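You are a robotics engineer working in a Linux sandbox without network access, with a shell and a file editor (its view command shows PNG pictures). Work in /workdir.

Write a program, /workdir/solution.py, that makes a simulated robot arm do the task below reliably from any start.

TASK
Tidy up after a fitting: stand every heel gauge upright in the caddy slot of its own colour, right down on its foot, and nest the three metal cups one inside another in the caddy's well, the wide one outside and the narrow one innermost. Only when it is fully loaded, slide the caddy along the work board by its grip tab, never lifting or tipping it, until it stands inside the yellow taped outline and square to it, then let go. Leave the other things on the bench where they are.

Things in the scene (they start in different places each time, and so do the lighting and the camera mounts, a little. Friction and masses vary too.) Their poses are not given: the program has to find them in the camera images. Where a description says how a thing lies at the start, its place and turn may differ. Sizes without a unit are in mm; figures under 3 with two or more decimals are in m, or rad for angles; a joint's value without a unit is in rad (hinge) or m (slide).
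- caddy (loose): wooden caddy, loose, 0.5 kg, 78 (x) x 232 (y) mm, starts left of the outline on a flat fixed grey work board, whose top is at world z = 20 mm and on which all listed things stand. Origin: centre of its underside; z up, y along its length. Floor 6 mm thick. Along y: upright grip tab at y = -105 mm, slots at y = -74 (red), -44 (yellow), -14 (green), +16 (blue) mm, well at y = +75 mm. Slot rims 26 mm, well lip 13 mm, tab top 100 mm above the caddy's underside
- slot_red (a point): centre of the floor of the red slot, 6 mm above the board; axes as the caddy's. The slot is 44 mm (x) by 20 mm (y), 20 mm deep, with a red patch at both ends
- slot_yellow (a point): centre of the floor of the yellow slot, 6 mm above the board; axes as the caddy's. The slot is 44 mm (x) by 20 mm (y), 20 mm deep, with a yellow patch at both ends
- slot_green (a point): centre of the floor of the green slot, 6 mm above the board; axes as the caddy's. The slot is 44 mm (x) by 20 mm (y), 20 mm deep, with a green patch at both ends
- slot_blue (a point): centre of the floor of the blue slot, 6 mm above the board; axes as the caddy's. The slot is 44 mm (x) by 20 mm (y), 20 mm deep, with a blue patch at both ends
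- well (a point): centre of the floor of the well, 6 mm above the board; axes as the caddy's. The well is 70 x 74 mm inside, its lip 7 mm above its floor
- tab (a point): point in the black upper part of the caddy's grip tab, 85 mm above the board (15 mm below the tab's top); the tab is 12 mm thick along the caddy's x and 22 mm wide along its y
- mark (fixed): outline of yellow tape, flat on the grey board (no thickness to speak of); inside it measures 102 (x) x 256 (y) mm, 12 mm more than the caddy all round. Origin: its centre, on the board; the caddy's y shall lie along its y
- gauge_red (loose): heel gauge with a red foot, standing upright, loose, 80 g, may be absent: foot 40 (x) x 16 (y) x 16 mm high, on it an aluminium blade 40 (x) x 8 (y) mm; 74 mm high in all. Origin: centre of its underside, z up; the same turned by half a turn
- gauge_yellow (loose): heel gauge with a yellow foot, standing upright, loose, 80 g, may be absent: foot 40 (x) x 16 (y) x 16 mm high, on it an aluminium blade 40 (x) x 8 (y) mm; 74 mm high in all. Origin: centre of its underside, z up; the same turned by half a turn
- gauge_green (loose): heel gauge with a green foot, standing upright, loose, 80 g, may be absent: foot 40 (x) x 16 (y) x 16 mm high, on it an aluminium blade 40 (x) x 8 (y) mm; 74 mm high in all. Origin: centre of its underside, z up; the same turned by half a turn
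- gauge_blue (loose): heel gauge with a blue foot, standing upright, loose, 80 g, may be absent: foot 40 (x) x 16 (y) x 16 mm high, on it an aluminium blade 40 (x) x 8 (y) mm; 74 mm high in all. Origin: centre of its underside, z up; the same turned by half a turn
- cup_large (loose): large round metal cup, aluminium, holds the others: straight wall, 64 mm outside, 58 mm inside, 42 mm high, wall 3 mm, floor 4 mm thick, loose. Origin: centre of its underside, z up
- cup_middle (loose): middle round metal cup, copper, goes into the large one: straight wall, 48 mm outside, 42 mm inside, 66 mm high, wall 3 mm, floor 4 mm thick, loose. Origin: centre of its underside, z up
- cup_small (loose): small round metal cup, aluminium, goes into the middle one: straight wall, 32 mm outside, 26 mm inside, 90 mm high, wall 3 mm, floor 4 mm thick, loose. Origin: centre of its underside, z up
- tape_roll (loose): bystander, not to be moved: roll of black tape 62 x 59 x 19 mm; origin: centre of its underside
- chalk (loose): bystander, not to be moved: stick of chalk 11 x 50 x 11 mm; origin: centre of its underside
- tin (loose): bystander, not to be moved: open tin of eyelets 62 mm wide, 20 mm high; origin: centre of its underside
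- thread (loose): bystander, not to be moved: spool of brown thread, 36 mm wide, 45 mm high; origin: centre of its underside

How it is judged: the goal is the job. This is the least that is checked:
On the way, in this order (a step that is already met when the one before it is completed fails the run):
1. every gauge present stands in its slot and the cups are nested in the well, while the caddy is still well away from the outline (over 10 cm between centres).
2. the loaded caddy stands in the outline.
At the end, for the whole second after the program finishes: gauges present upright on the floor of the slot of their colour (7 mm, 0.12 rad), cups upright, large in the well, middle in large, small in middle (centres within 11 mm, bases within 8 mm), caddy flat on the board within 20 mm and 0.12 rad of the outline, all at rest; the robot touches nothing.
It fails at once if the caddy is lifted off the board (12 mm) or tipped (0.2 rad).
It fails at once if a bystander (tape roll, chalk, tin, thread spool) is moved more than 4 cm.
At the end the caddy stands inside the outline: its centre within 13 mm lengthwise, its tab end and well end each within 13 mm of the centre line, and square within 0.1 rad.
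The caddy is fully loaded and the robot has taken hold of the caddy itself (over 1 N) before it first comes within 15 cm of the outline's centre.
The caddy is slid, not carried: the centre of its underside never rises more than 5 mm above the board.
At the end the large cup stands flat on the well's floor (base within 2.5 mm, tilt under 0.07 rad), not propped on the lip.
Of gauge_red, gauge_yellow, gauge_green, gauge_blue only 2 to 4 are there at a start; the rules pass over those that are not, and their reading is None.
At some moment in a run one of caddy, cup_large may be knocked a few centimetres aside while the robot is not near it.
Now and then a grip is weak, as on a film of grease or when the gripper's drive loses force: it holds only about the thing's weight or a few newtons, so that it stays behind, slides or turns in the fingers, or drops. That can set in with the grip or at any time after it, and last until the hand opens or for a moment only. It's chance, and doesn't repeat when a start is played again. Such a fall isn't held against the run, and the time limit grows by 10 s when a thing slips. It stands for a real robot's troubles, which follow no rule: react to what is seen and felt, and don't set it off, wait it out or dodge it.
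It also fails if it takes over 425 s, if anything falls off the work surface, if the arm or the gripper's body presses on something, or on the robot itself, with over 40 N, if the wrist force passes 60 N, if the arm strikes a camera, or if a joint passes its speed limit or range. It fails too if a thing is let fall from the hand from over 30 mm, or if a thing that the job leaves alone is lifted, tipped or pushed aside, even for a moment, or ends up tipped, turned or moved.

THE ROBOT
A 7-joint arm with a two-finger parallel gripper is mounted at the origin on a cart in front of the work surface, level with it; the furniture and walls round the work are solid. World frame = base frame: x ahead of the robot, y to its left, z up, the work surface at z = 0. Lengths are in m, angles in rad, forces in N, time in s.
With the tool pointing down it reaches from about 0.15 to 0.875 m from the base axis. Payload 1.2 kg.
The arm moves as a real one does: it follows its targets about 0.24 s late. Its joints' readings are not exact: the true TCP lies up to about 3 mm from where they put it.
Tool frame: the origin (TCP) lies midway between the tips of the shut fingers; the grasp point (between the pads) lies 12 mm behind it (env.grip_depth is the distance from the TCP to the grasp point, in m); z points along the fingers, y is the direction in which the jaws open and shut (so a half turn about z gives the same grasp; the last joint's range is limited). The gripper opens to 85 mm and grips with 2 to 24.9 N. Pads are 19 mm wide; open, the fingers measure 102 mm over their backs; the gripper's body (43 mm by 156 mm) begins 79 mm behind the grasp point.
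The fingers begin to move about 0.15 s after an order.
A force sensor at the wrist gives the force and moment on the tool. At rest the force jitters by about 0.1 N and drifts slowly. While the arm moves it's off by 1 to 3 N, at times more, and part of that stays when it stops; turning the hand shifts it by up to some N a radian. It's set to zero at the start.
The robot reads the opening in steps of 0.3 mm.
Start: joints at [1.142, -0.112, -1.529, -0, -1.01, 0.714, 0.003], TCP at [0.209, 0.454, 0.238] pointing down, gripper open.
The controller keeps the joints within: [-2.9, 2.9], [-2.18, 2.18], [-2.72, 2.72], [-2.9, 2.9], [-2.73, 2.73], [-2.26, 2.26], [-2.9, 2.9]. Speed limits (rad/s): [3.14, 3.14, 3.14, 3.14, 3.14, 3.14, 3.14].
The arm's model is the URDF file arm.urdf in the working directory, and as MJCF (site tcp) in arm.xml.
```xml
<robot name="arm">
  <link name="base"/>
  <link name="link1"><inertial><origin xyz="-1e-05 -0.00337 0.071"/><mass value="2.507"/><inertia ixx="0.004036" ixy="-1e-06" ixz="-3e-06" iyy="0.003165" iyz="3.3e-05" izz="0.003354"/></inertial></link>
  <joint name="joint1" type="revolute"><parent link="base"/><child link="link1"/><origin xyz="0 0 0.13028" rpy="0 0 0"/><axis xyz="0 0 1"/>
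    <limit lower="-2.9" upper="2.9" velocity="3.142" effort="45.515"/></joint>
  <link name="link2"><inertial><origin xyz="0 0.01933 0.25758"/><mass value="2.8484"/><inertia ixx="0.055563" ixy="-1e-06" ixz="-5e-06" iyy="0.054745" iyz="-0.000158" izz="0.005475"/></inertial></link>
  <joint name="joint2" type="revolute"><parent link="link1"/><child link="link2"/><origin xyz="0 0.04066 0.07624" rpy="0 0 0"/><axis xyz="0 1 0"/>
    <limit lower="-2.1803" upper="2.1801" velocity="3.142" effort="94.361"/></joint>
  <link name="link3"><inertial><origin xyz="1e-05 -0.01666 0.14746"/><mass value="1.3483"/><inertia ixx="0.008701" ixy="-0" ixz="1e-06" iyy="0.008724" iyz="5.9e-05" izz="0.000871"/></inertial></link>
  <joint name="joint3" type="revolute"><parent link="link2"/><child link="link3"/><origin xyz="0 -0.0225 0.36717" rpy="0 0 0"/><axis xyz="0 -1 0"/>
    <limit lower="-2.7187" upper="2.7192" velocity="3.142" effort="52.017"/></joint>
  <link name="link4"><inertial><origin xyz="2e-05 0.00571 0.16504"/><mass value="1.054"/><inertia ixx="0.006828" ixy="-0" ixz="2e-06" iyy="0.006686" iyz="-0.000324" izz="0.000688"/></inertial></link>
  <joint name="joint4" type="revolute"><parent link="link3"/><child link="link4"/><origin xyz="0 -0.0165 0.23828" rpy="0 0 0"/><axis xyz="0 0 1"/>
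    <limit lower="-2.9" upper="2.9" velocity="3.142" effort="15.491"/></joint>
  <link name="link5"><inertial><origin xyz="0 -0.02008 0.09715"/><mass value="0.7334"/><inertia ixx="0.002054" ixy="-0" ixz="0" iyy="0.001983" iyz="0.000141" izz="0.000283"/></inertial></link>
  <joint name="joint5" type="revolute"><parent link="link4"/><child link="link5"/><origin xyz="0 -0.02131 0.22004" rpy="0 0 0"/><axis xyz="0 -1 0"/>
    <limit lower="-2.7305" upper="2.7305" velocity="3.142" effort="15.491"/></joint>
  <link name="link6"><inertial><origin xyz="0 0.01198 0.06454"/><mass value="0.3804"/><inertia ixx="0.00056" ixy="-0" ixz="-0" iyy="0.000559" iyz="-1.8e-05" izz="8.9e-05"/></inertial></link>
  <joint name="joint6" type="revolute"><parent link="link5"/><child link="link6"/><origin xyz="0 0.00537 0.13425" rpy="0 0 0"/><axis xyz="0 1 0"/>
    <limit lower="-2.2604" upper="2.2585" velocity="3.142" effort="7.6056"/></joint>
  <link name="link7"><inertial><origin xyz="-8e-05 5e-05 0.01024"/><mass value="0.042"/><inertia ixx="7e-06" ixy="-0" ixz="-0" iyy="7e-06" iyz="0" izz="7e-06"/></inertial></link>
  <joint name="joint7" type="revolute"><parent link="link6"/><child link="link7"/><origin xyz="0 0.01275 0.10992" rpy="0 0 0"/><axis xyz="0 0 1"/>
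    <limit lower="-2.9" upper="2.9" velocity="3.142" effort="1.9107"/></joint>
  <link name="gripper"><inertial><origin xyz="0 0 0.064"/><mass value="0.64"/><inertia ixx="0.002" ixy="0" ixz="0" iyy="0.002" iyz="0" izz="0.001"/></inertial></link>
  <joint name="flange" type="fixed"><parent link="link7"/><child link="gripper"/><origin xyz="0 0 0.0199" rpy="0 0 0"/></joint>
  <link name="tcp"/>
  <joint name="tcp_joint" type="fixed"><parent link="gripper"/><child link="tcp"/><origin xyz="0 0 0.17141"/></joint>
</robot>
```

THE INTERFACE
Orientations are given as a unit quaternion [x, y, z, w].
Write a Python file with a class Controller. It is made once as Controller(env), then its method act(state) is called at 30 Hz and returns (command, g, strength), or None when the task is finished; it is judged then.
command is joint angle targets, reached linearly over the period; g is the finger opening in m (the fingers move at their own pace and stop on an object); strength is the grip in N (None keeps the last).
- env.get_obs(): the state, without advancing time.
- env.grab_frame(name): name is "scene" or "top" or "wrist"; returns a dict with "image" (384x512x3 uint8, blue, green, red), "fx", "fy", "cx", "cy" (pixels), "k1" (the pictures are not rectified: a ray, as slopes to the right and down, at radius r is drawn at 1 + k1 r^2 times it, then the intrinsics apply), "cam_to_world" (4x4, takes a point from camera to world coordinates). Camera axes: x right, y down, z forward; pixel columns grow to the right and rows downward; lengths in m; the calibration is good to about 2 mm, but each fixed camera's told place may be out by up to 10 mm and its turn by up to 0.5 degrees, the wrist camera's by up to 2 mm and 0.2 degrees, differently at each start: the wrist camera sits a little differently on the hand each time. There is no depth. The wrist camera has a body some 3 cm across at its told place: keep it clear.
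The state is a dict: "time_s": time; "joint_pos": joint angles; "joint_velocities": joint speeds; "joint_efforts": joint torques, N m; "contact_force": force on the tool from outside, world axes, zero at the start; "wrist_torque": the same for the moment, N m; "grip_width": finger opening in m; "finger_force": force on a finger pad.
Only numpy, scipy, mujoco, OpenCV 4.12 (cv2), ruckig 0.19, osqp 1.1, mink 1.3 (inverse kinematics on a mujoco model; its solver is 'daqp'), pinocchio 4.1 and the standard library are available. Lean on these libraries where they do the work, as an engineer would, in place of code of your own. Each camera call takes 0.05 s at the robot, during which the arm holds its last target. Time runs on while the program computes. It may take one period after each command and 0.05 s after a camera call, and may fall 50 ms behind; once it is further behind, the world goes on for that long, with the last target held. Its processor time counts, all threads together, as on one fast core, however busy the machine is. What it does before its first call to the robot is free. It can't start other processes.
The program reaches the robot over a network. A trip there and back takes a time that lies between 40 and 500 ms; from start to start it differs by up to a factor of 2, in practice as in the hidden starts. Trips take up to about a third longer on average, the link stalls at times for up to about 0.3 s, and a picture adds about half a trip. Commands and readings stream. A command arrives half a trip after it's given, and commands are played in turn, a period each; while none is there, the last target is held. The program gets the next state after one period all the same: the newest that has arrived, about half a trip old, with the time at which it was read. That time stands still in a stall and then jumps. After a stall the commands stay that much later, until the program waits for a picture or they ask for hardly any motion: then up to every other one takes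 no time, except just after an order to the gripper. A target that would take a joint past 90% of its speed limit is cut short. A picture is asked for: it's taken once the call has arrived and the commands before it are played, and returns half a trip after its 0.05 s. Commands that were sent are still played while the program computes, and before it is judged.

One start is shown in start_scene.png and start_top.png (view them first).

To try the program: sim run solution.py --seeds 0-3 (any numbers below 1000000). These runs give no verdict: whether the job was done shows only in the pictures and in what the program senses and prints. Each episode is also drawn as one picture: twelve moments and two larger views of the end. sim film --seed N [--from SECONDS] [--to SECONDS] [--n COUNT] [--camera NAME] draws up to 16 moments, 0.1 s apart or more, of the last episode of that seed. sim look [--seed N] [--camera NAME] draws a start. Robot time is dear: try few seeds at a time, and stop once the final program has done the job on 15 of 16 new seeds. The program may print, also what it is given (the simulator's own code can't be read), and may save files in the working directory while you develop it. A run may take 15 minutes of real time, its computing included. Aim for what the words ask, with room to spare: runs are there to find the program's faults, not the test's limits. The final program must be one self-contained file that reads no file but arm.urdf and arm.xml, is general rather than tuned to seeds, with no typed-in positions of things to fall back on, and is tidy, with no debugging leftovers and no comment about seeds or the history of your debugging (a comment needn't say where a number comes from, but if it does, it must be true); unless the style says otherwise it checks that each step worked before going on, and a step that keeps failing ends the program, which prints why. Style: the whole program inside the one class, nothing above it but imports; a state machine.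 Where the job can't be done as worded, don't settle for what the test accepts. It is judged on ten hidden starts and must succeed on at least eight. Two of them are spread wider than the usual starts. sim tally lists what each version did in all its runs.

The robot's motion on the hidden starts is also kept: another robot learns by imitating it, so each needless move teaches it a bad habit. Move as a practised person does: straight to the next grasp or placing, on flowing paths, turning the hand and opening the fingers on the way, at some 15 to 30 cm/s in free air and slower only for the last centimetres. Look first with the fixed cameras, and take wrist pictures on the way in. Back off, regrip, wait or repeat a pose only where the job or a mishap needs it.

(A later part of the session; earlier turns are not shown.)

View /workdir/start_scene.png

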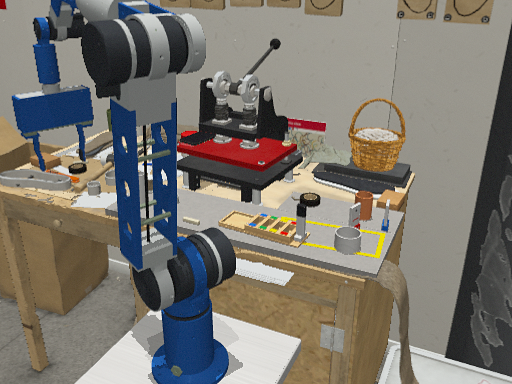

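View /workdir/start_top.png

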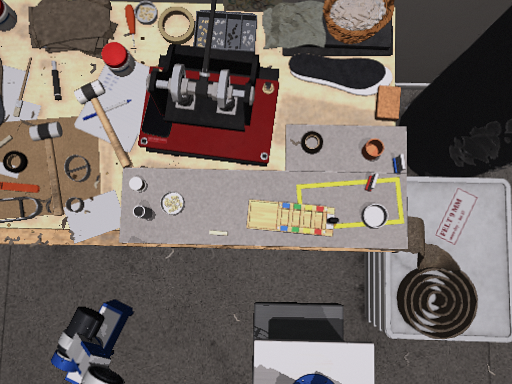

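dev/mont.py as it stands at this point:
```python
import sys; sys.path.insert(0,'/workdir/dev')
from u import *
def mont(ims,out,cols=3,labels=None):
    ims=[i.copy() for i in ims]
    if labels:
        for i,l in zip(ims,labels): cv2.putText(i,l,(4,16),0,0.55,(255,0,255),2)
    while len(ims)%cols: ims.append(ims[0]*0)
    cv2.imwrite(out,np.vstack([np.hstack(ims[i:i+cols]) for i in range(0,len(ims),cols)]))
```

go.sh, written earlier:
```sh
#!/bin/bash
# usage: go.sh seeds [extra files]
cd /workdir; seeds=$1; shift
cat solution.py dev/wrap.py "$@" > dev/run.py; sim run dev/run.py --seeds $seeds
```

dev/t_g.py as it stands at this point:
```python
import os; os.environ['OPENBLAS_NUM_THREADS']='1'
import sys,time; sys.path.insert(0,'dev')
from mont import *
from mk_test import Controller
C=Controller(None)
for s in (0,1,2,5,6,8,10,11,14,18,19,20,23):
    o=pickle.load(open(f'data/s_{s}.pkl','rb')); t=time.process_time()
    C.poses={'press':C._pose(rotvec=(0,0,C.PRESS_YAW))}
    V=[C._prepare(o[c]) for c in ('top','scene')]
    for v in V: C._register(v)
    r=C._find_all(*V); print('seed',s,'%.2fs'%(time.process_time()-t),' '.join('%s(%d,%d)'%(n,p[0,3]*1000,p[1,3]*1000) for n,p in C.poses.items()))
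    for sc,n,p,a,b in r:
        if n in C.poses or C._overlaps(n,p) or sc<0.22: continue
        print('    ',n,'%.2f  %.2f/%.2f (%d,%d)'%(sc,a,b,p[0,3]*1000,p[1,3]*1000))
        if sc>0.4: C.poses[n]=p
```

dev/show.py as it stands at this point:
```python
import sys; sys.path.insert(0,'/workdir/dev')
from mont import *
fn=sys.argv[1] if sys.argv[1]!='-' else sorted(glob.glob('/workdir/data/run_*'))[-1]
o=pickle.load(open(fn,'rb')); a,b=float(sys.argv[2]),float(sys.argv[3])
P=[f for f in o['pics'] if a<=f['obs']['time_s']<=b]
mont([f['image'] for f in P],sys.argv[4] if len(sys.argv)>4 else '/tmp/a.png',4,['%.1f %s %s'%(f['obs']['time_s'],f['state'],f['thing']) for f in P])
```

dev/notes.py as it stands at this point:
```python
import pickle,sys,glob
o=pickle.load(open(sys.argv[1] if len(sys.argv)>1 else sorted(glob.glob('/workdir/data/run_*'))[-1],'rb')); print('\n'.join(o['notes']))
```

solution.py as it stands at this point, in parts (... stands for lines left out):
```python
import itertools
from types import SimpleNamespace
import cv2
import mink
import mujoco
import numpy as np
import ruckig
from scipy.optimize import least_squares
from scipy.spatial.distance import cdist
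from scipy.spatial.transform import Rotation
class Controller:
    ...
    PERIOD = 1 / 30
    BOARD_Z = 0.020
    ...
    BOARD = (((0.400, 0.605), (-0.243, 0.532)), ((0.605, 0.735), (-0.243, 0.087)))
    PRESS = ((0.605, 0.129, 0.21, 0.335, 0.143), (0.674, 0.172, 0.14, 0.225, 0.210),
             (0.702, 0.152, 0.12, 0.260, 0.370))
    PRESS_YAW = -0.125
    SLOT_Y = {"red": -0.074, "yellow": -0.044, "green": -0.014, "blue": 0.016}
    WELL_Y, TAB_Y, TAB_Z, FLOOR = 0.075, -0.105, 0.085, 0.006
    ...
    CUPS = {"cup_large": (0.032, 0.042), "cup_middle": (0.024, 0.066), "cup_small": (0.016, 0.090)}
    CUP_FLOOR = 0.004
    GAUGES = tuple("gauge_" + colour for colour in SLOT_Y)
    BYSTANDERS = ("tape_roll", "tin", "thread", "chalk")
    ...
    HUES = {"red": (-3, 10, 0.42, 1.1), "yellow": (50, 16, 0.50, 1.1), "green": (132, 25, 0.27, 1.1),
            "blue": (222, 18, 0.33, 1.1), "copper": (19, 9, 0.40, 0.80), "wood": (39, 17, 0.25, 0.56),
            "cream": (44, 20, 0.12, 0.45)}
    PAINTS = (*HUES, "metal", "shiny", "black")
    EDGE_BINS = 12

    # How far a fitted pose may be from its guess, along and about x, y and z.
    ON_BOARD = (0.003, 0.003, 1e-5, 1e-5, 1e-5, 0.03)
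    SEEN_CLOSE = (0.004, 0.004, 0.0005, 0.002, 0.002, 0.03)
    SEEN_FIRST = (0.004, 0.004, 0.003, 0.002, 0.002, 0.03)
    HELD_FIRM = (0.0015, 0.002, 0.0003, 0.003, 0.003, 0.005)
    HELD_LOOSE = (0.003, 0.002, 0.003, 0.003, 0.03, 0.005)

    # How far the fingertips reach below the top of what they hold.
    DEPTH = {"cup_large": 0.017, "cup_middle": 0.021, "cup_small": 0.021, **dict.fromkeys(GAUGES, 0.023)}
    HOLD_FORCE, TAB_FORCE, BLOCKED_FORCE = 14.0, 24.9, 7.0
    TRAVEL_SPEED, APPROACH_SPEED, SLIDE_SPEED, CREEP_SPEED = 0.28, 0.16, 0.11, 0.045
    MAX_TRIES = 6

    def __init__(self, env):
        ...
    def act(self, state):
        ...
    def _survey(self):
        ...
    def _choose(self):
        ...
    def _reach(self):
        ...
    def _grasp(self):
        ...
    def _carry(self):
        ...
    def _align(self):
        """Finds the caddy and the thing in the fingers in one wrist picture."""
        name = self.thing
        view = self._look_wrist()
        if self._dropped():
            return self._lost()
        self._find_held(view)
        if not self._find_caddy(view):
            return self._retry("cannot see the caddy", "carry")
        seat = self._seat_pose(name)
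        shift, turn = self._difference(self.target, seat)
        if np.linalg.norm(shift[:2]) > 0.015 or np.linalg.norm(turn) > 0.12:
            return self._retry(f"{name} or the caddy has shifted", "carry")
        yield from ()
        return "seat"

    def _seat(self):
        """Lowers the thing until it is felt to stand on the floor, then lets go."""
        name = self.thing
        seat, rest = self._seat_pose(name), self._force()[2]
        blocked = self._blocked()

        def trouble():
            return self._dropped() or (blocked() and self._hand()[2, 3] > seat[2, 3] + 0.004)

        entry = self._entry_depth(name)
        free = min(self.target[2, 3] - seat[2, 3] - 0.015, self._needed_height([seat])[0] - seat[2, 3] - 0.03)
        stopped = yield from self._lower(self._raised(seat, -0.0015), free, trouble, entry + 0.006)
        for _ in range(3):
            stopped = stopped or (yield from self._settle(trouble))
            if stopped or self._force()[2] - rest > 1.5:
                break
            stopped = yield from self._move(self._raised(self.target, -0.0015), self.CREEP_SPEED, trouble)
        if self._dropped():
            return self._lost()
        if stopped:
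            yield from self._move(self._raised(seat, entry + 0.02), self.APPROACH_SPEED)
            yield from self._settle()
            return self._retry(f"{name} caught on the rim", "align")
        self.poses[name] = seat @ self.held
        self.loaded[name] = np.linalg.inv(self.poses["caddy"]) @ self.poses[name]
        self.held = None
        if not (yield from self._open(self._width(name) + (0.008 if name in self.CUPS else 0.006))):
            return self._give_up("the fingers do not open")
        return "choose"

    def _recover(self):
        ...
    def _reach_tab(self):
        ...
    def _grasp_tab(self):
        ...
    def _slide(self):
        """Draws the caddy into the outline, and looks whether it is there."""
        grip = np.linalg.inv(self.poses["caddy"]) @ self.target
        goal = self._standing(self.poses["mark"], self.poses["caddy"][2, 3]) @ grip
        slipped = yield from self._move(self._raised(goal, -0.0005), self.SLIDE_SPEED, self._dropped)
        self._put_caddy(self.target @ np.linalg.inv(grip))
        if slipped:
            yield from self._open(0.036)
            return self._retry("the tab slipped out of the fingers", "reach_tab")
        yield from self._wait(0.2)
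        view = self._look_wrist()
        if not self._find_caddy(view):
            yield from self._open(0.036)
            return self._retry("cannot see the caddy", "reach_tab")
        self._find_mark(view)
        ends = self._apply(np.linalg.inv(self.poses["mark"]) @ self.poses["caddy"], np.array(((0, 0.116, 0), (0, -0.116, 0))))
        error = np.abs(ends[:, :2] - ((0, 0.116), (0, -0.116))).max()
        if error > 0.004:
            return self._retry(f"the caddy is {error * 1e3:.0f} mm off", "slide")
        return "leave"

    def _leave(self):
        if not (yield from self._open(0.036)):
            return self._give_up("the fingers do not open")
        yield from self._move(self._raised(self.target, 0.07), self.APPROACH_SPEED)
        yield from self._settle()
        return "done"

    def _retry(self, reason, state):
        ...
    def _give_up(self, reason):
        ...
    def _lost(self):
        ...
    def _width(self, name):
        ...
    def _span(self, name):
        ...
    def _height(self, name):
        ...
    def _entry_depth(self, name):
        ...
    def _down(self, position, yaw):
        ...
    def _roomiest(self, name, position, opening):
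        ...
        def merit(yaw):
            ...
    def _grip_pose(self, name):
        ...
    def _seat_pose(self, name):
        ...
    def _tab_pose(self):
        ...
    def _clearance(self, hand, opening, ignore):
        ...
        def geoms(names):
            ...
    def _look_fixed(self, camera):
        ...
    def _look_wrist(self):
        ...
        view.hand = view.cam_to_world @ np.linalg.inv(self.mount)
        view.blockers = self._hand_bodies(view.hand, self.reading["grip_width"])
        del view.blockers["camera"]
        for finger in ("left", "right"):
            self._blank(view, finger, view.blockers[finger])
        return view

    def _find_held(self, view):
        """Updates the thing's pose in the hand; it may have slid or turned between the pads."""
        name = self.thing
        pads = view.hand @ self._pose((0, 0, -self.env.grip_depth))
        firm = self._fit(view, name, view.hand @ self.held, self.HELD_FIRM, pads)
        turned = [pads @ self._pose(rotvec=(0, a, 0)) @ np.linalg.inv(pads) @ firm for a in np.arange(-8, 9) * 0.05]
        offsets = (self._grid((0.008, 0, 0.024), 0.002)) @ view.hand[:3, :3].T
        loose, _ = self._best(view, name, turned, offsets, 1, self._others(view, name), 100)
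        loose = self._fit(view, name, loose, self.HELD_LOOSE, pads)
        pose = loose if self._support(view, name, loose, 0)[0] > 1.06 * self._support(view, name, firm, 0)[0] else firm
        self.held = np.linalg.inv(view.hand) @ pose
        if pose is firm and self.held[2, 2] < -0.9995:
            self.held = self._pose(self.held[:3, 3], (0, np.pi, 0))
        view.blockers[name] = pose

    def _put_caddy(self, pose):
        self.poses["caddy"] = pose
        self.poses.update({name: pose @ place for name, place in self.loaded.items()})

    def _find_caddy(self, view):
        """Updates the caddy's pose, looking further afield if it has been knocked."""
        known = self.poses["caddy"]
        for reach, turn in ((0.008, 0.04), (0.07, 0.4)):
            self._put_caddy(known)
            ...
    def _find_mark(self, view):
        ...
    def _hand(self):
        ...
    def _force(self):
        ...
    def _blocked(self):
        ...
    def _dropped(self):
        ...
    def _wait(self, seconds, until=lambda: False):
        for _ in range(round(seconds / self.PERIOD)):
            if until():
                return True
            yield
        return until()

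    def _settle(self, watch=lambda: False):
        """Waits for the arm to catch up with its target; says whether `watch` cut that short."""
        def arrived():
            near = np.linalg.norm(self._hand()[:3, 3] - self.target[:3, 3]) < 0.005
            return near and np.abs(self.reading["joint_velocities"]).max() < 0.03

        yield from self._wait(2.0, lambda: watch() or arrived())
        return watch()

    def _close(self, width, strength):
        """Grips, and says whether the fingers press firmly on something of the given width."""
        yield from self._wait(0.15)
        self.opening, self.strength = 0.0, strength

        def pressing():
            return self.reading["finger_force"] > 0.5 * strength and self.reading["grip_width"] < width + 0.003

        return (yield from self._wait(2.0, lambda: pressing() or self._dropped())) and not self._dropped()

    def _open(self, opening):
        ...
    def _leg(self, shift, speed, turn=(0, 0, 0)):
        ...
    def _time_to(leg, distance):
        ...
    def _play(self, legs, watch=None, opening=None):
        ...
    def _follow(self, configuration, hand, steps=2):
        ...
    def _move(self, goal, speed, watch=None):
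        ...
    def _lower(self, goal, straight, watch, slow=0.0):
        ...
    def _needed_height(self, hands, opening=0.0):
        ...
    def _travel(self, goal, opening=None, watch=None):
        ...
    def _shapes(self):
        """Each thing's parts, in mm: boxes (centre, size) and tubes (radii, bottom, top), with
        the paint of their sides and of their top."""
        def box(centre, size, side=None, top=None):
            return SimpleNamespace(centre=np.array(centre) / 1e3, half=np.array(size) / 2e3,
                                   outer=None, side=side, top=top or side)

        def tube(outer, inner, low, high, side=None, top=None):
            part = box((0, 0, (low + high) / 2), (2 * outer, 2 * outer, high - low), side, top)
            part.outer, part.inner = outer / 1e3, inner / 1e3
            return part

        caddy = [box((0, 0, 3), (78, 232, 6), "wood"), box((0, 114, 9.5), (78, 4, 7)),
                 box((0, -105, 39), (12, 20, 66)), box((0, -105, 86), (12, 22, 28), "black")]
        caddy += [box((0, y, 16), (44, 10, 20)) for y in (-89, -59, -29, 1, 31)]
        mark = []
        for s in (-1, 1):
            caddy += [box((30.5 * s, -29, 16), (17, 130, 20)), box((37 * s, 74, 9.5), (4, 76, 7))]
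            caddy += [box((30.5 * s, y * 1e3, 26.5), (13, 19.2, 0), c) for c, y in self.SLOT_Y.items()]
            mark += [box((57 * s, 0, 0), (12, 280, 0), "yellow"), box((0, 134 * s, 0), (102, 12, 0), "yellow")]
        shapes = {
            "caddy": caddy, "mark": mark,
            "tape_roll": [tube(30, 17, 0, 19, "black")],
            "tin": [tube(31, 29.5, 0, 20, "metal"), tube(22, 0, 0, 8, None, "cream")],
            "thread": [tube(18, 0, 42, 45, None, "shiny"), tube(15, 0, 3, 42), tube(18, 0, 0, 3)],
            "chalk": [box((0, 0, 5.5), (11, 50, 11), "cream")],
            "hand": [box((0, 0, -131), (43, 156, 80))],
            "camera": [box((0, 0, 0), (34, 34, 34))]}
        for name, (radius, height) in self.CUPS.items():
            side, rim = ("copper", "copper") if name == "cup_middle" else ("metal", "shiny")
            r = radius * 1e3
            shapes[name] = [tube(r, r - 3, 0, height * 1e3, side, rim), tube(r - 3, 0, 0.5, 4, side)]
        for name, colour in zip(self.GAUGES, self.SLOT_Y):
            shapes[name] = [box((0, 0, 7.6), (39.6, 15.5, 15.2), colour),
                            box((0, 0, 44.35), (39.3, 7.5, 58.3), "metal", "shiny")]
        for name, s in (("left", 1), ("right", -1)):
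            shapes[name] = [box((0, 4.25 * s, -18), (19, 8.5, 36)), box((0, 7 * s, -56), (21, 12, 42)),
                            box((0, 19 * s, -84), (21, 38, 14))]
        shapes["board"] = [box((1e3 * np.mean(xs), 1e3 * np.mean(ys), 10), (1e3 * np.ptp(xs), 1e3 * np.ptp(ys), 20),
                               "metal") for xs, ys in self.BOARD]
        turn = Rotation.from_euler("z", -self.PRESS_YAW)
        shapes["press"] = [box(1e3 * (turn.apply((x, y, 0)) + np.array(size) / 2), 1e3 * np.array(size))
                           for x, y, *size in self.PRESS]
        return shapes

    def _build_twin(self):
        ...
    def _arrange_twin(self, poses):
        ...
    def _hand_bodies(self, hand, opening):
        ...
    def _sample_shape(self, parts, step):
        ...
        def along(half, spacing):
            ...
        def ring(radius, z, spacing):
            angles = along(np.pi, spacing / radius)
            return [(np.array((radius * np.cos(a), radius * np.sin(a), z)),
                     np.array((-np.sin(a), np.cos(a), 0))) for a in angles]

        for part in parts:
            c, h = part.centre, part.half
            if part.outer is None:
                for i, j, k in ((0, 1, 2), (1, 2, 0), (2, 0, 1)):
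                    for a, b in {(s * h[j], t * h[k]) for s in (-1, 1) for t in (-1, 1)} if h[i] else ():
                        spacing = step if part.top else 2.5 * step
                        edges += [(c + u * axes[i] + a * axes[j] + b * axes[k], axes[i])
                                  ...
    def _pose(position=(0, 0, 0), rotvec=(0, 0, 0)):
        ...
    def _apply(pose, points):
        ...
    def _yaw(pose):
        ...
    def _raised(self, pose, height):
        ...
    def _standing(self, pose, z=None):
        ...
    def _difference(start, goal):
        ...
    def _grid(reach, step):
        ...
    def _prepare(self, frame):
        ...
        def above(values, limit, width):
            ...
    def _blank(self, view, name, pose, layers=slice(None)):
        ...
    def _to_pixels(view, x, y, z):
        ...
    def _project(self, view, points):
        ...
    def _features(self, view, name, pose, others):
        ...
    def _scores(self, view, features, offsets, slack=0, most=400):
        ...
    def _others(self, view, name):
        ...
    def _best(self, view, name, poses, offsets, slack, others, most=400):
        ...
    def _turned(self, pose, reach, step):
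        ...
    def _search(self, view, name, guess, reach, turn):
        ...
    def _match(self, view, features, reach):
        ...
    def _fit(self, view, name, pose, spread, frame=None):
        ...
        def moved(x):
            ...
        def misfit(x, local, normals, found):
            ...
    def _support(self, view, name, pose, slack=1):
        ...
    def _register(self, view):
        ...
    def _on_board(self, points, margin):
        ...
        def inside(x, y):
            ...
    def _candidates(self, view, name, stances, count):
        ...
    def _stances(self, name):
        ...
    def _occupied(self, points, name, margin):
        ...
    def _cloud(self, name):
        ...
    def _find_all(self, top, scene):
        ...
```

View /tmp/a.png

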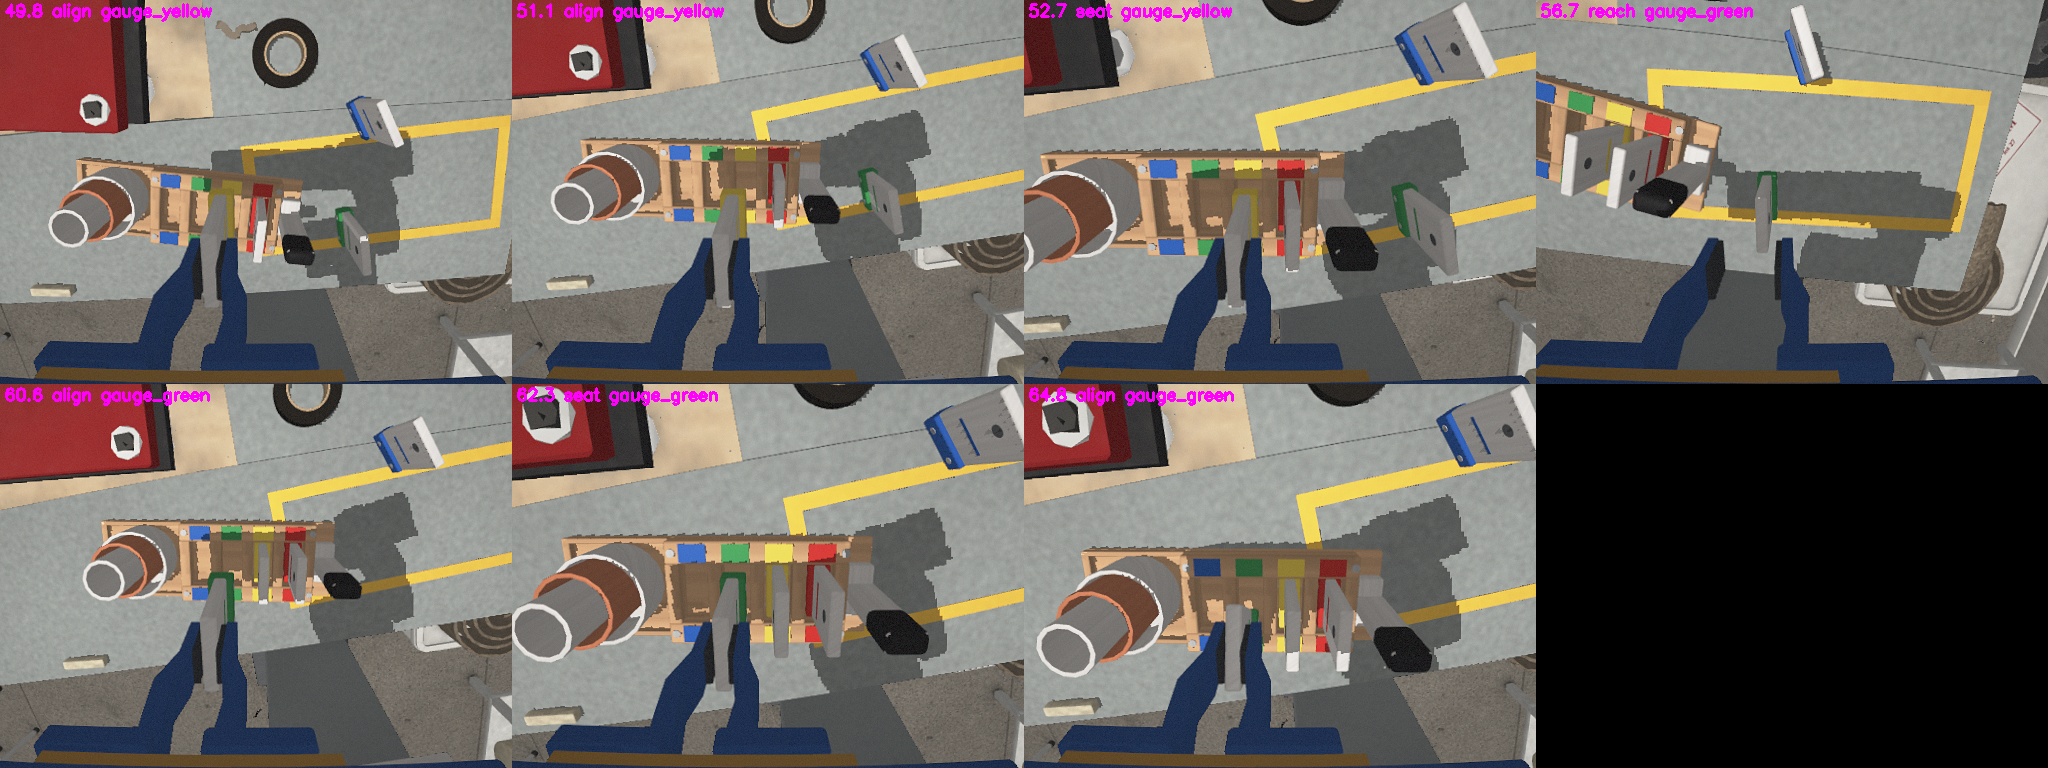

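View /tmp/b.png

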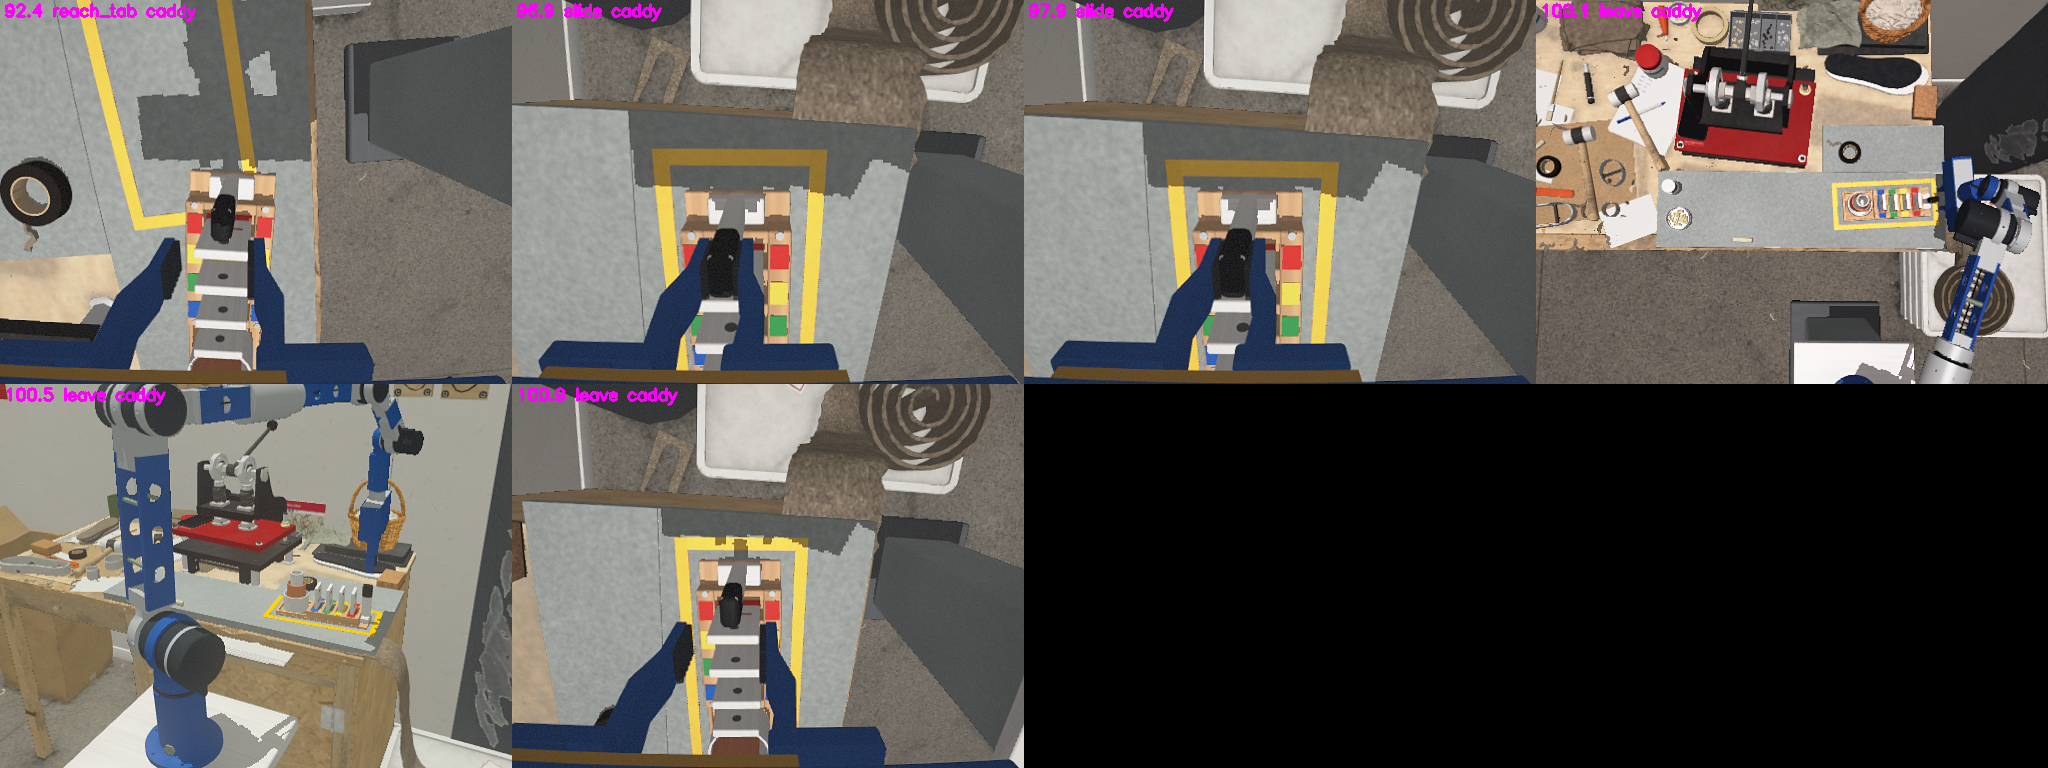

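```bash
cd /workdir; cat > dev/replay.py <<'E'
import os; os.environ['OPENBLAS_NUM_THREADS']='1'
import sys,time; sys.path.insert(0,'/workdir/dev')
from mont import *
exec(open('/workdir/solution.py').read())
class Env:
    grip_depth=0.012
    def grab_frame(s,n): return {k:s.f[k] for k in ('image','fx','fy','cx','cy','k1','cam_to_world')}
    def get_obs(s): return s.f['obs']
env=Env(); C=Controller(env)
def load(f):
    env.f=f; C.poses=dict(f['poses']); C.loaded=dict(f['loaded']); C.held=f['held']; C.thing=f['thing']; C.mount=f['mount']; C.board_z=f['board_z']; C.target=f['target']; C.reading=f['obs']
    return C._look_wrist() if f['cam']=='wrist' else C._look_fixed(f['cam'])
def runs(): return sorted(glob.glob('/workdir/data/run_*'))
def overlay(v,items,centre=None,half=(60,90),k=5):
    im=cv2.resize(v.image,None,fx=k,fy=k,interpolation=cv2.INTER_CUBIC); im=cv2.convertScaleAbs(im,alpha=1.3)
    for n,p,col in items:
        for u in C._project(v,C._features(v,n,p,C._others(v,n)).edges): cv2.circle(im,tuple((u*k+(k-1)/2).round().astype(int)),1,col,-1)
    if centre is None: return im
    x,y=np.clip(np.array(centre,int),half,(512-half[0],384-half[1])); return im[(y-half[1])*k:(y+half[1])*k,(x-half[0])*k:(x+half[0])*k]
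E
python - <<'E'
import sys; sys.path.insert(0,'dev')
from replay import *
o=pickle.load(open(runs()[-1],'rb')); ims=[]
for f in o['pics']:
    if round(f['obs']['time_s'],1) in (40.1,60.6,80.4,64.8):
        v=load(f); n=f['thing']; pads=v.hand@C._pose((0,0,-.012))
        firm=C._fit(v,n,v.hand@C.held,C.HELD_FIRM,pads); C._find_held(v); p=v.blockers.pop(n)
        ims.append(overlay(v,[(n,firm,(255,0,255)),(n,p,(0,255,255))],(215,250),(35,75),7))
mont(ims,'/tmp/a.png',4)
E
```

View /tmp/a.png

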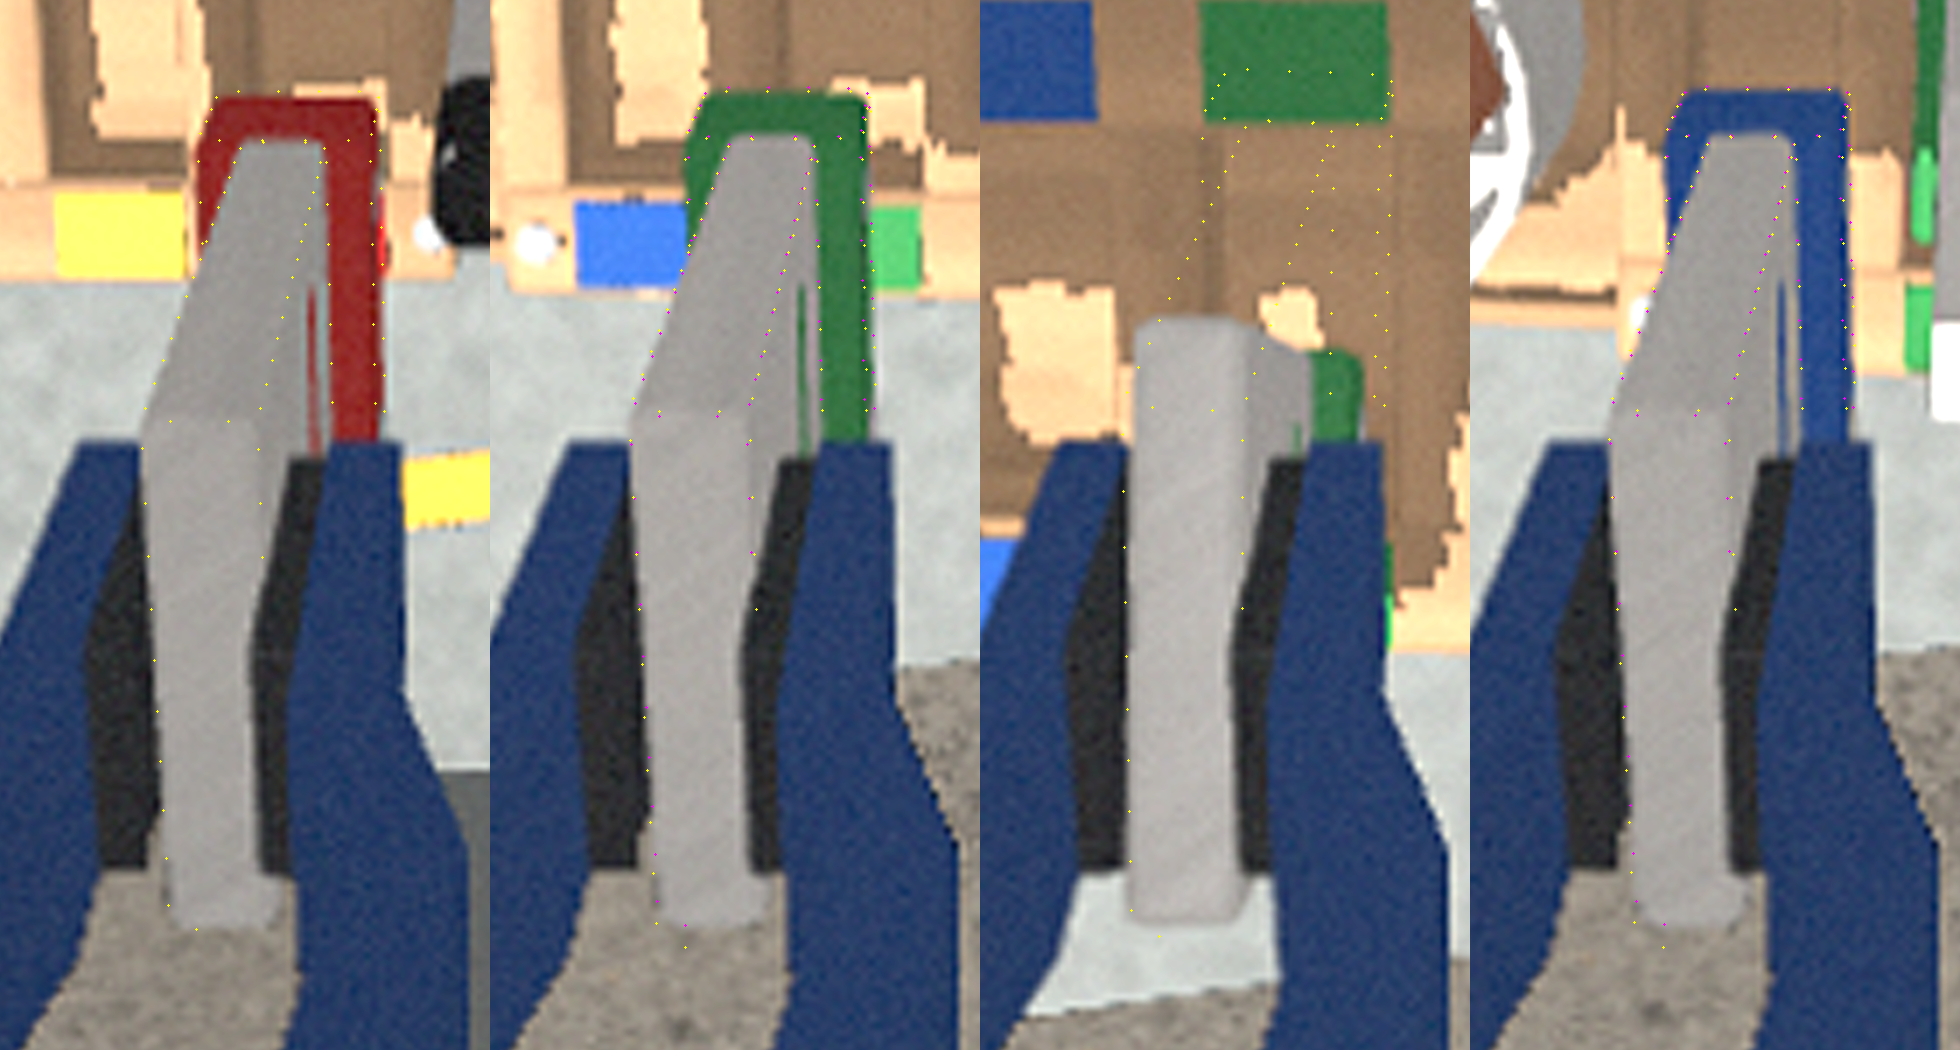

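```bash
cd /workdir; python - <<'E'
s=open('solution.py').read()
def rep(a,b):
    global s
    assert s.count(a)==1,(s.count(a),a); s=s.replace(a,b)
rep('''[box((0, 4.25 * s, -18), (19, 8.5, 36)), box((0, 7 * s, -56), (21, 12, 42)),
                            box((0, 19 * s, -84), (21, 38, 14))]''','''[box((0, 4.5 * s, -15.5), (19, 8, 31)), box((0, 8.5 * s, -54), (19, 10, 46)),
                            box((0, 20 * s, -84), (21, 36, 14))]''')
rep("box((0, 0, 7.6), (39.6, 15.5, 15.2), colour)","box((0, 0, 7.9), (39.3, 15.5, 14.6), colour)")
rep('''                        spacing = step if part.top else 2.5 * step
''','''                        spacing = min(step, h[i] / 3) if part.top and h[2] else step if part.top else 2.5 * step
''')
rep('''    HELD_FIRM = (0.0015, 0.002, 0.0003, 0.003, 0.003, 0.005)
    HELD_LOOSE = (0.003, 0.002, 0.003, 0.003, 0.03, 0.005)
''','''    HELD_FIRM = (0.0007, 0.002, 0.0002, 0.003, 0.002, 0.005)
    HELD_SLID = (0.0002, 0.002, 0.003, 0.003, 0.002, 0.005)
    HELD_TURNED = (0.002, 0.002, 0.002, 0.003, 0.03, 0.005)
''')
a=s.index("    def _find_held("); b=s.index("    def _put_caddy(")
s=s[:a]+'''    def _find_held(self, view):
        """Updates the thing's pose in the hand. It is taken to sit as it was gripped unless the
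        picture is clearly better explained by its having slid or turned between the pads."""
        name, others = self.thing, self._others(view, self.thing)
        pads, expected = view.hand @ self._pose((0, 0, -self.env.grip_depth)), view.hand @ self.held
        firm = self._fit(view, name, expected, self.HELD_FIRM, pads)
        centred = self._pose(view.hand[:3, 1] * (view.hand[:3, 1] @ (firm - expected)[:3, 3])) @ expected
        slid, _ = self._best(view, name, [centred], self._grid((0, 0, 0.024), 0.0005) @ view.hand[:3, :3].T, 0, others)
        turns = [pads @ self._pose(rotvec=(0, a, 0)) @ np.linalg.inv(pads) @ centred for a in np.arange(-14, 15) * 0.04]
        turned, _ = self._best(view, name, turns, self._grid((0.008, 0, 0.022), 0.002) @ view.hand[:3, :3].T, 1, others, 100)
        options = ((firm, 1.0), (self._fit(view, name, slid, self.HELD_SLID, pads), 0.93),
                   (self._fit(view, name, turned, self.HELD_TURNED, pads), 0.85))
        pose, _ = max(options, key=lambda option: option[1] * self._support(view, name, option[0], 0)[0])
        held = np.linalg.inv(view.hand) @ pose
        pitch = np.arctan2(held[0, 2], held[2, 2])
        self.held = self._pose(held[:3, 3], (0, pitch if abs(held[0, 2]) > 0.03 else np.pi, 0))
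        view.blockers[name] = pose

'''+s[b:]
a=s.index("        for _ in range(3):\n            stopped = stopped or"); b=s.index("        if self._dropped():\n            return self._lost()\n        if stopped:")
s=s[:a]+'''        for _ in range(3):
            yield from self._wait(1.5, lambda: stopped or trouble() or touching() or self._arrived(0.0008))
            stopped = stopped or trouble()
            if stopped or touching():
                break
            stopped = yield from self._move(self._raised(self.target, -0.002), self.CREEP_SPEED, trouble)
'''+s[b:]
rep('''        entry = self._entry_depth(name)
''','''        def touching():
            return self._force()[2] - rest > 2.0 and self._hand()[2, 3] < seat[2, 3] + 0.004

        entry = self._entry_depth(name)
''')
a=s.index("    def _settle("); b=s.index("    def _close(")
s=s[:a]+'''    def _arrived(self, tolerance=0.004):
        near = np.linalg.norm(self._hand()[:3, 3] - self.target[:3, 3]) < tolerance
        return near and np.abs(self.reading["joint_velocities"]).max() < 0.03

'''+s[b:]
s=s.replace("yield from self._settle()","yield from self._wait(2.0, self._arrived)")
rep('''        slipped = yield from self._move(self._raised(goal, -0.0005), self.SLIDE_SPEED, self._dropped)
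''','''        way = (goal - self.target)[:3, 3]
        goal[:3, 3] += 0.006 * way / np.linalg.norm(way) * (np.linalg.norm(way) > 0.03)
        slipped = yield from self._move(goal, self.SLIDE_SPEED, self._dropped)
''')
rep("        self._put_caddy(self.target @ np.linalg.inv(grip))\n","        self._put_caddy(self._standing(self.target @ np.linalg.inv(grip)))\n")
rep("if error > 0.004:","if error > 0.005:")
open('solution.py','w').write(s)
E
python - <<'E'
import sys; sys.path.insert(0,'dev')
from replay import *
o=pickle.load(open(runs()[-1],'rb')); ims=[]
sup=C._support
def S(v,n,p,slack=1):
    r=sup(v,n,p,slack); h=np.linalg.inv(v.hand)@p; print('  %.2f %d'%r,(h[:3,3]*1e3).round(1),'%.3f'%h[0,2],end=';'); return r
C._support=S
for f in o['pics']:
    if f['held'] is not None:
        v=load(f); t=f['obs']['time_s']
        if not(64<t<75 or t>84.2): C.held=C._pose((0,0,C._height(C.thing)-C.DEPTH[C.thing]),(0,np.pi,0))
        print('%.1f'%t,C.thing,end=''); C._find_held(v); print()
E
dev/go.sh 1-4
```

```text
7.5 cup_large  0.73 149 [ 0.8  0.2 24.6] -0.003;  0.73 149 [ 0.7  0.2 24.5] -0.002;  0.73 149 [ 0.8  0.2 24.6] -0.004;
9.1 cup_large  0.72 149 [ 0.9  0.3 24.7] -0.004;  0.72 149 [ 0.8  0.2 24.6] -0.004;  0.72 149 [ 0.9  0.3 24.6] -0.005;
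17.9 cup_middle  0.68 130 [-0.3  0.4 44.9] -0.003;  0.68 130 [-0.3  0.4 44.8] -0.003;  0.68 130 [-0.3  0.4 44.8] -0.004;
19.3 cup_middle  0.70 130 [-0.3  0.4 44.9] -0.002;  0.70 130 [-0.3  0.4 44.8] -0.003;  0.70 130 [-0.3  0.4 44.8] -0.004;
29.6 cup_small  0.61 100 [-0.5  0.9 68.9] -0.001;  0.63 100 [-0.6  0.9 68.7] -0.001;  0.64 100 [-0.6  0.9 68.1] -0.005;
31.1 cup_small  0.61 100 [-0.6  0.9 68.6] -0.001;  0.62 100 [-0.7  0.9 68.3] -0.002;  0.63 100 [-0.6  0.9 67.8] -0.006;
40.1 gauge_red  0.64 110 [ 0.2  0.1 51. ] -0.003;  0.64 110 [ 0.2  0.1 50.9] -0.004;  0.64 110 [ 0.2  0.  50.6] -0.007;
41.8 gauge_red  0.65 110 [ 0.2  0.  50.9] -0.001;  0.64 110 [ 0.   0.  50.5] -0.001;  0.65 109 [-0.1 -0.1 49.8] -0.007;
49.8 gauge_yellow  0.62 110 [ 0. -0. 51.] -0.001;  0.63 110 [ 0. -0. 51.] -0.001;  0.62 110 [-0.1 -0.1 50. ] -0.010;
51.1 gauge_yellow  0.63 110 [ 0.1 -0.  50.9] -0.003;  0.63 110 [ 0.  -0.  50.8] -0.003;  0.62 109 [-0.1 -0.1 49.8] -0.009;
52.7 gauge_yellow  0.64 110 [ 0.1  0.  51. ] -0.002;  0.64 110 [ 0.1  0.  51. ] -0.002;  0.64 110 [ 0.1 -0.  50.6] -0.007;
60.6 gauge_green  0.65 111 [-0.1  0.1 50.9] -0.004;  0.65 111 [-0.3  0.  50.1] -0.007;  0.65 111 [-0.4 -0.  49.8] -0.011;
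62.3 gauge_green  0.66 111 [-0.2  0.1 50.9] -0.001;  0.66 111 [-0.3  0.1 50.5] -0.001;  0.65 110 [-0.4 -0.  49.7] -0.008;
64.8 gauge_green  0.29 119 [-2.8 -1.9 47. ] -0.001;  0.31 112 [-2.6 -2.9 47.5] 0.000;  0.36 37 [19.1 -1.3 27.5] -0.428;
66.7 gauge_green  0.56 39 [23.3 -0.5 43.7] -0.391;  0.39 44 [23.  -0.3 43.2] -0.391;  0.38 53 [26.9 -0.1 52.7] -0.389;
68.4 gauge_green  0.49 39 [22.9 -0.4 43.1] -0.392;  0.49 39 [23.  -0.4 43.2] -0.392;  0.57 39 [23.8 -0.3 43.7] -0.398;
71.2 gauge_green  0.43 39 [22.7 -0.5 42. ] -0.393;  0.46 39 [23.7 -0.1 44.2] -0.392;  0.55 39 [24.2 -0.  44.4] -0.396;
72.6 gauge_green  0.31 39 [23.2 -0.2 43.4] -0.393;  0.31 39 [23.1 -0.3 43.3] -0.393;  0.55 39 [24.  -0.1 43.9] -0.398;
80.4 gauge_blue  0.63 111 [-0.4  0.1 50.9] -0.002;  0.61 111 [-0.6  0.  49.9] -0.007;  0.64 111 [-0.6 -0.  49.5] -0.009;
82.0 gauge_blue  0.65 111 [-0.3  0.1 50.8] -0.000;  0.63 111 [-0.6  0.  50.2] -0.001;  0.65 111 [-0.7 -0.1 49.2] -0.010;
84.5 gauge_blue  0.18 112 [-0.1 -0.6 45.3] -0.003;  0.33 112 [-1.5 -0.3 54.9] -0.000;  0.58 41 [24.7  0.1 42.9] -0.420;
86.3 gauge_blue  0.47 39 [25.2 -0.  43.2] -0.421;  0.41 39 [24.9 -0.1 42.5] -0.421;  0.52 39 [24.6 -0.1 42.6] -0.417;
87.9 gauge_blue  0.55 39 [24.7 -0.1 42.5] -0.419;  0.55 39 [24.9 -0.1 42.8] -0.419;  0.51 56 [21.6 -0.  44.1] -0.372;
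seed 1: ran (83.19 s, 2.52 s of it while the program computed)
  peaks (forces smoothed over 0.04 s; joint_speed as a share of its limit): {'wrist_N': 9.2, 'joint_speed': 0.38}
  printed:
    data/run_17992272472.pkl
seed 2: ran (58.49 s, 2.38 s of it while the program computed)
  peaks (forces smoothed over 0.04 s; joint_speed as a share of its limit): {'wrist_N': 8.39, 'joint_speed': 0.4}
  printed:
    data/run_17992272472.pkl
seed 3: ran (81.25 s, 2.62 s of it while the program computed)
  peaks (forces smoothed over 0.04 s; joint_speed as a share of its limit): {'wrist_N': 9.08, 'joint_speed': 0.4}
  printed:
    data/run_17992272472.pkl
seed 4: ran (58.49 s, 2.25 s of it while the program computed)
  peaks (forces smoothed over 0.04 s; joint_speed as a share of its limit): {'wrist_N': 9.47, 'joint_speed': 0.39}
  printed:
    data/run_17992272473.pkl
seed 1 drawn, picture: /workdir/pics/film_19_1.png
seed 2 drawn, picture: /workdir/pics/film_19_2.png
seed 3 drawn, picture: /workdir/pics/film_19_3.png
seed 4 drawn, picture: /workdir/pics/film_19_4.png
4 run
```

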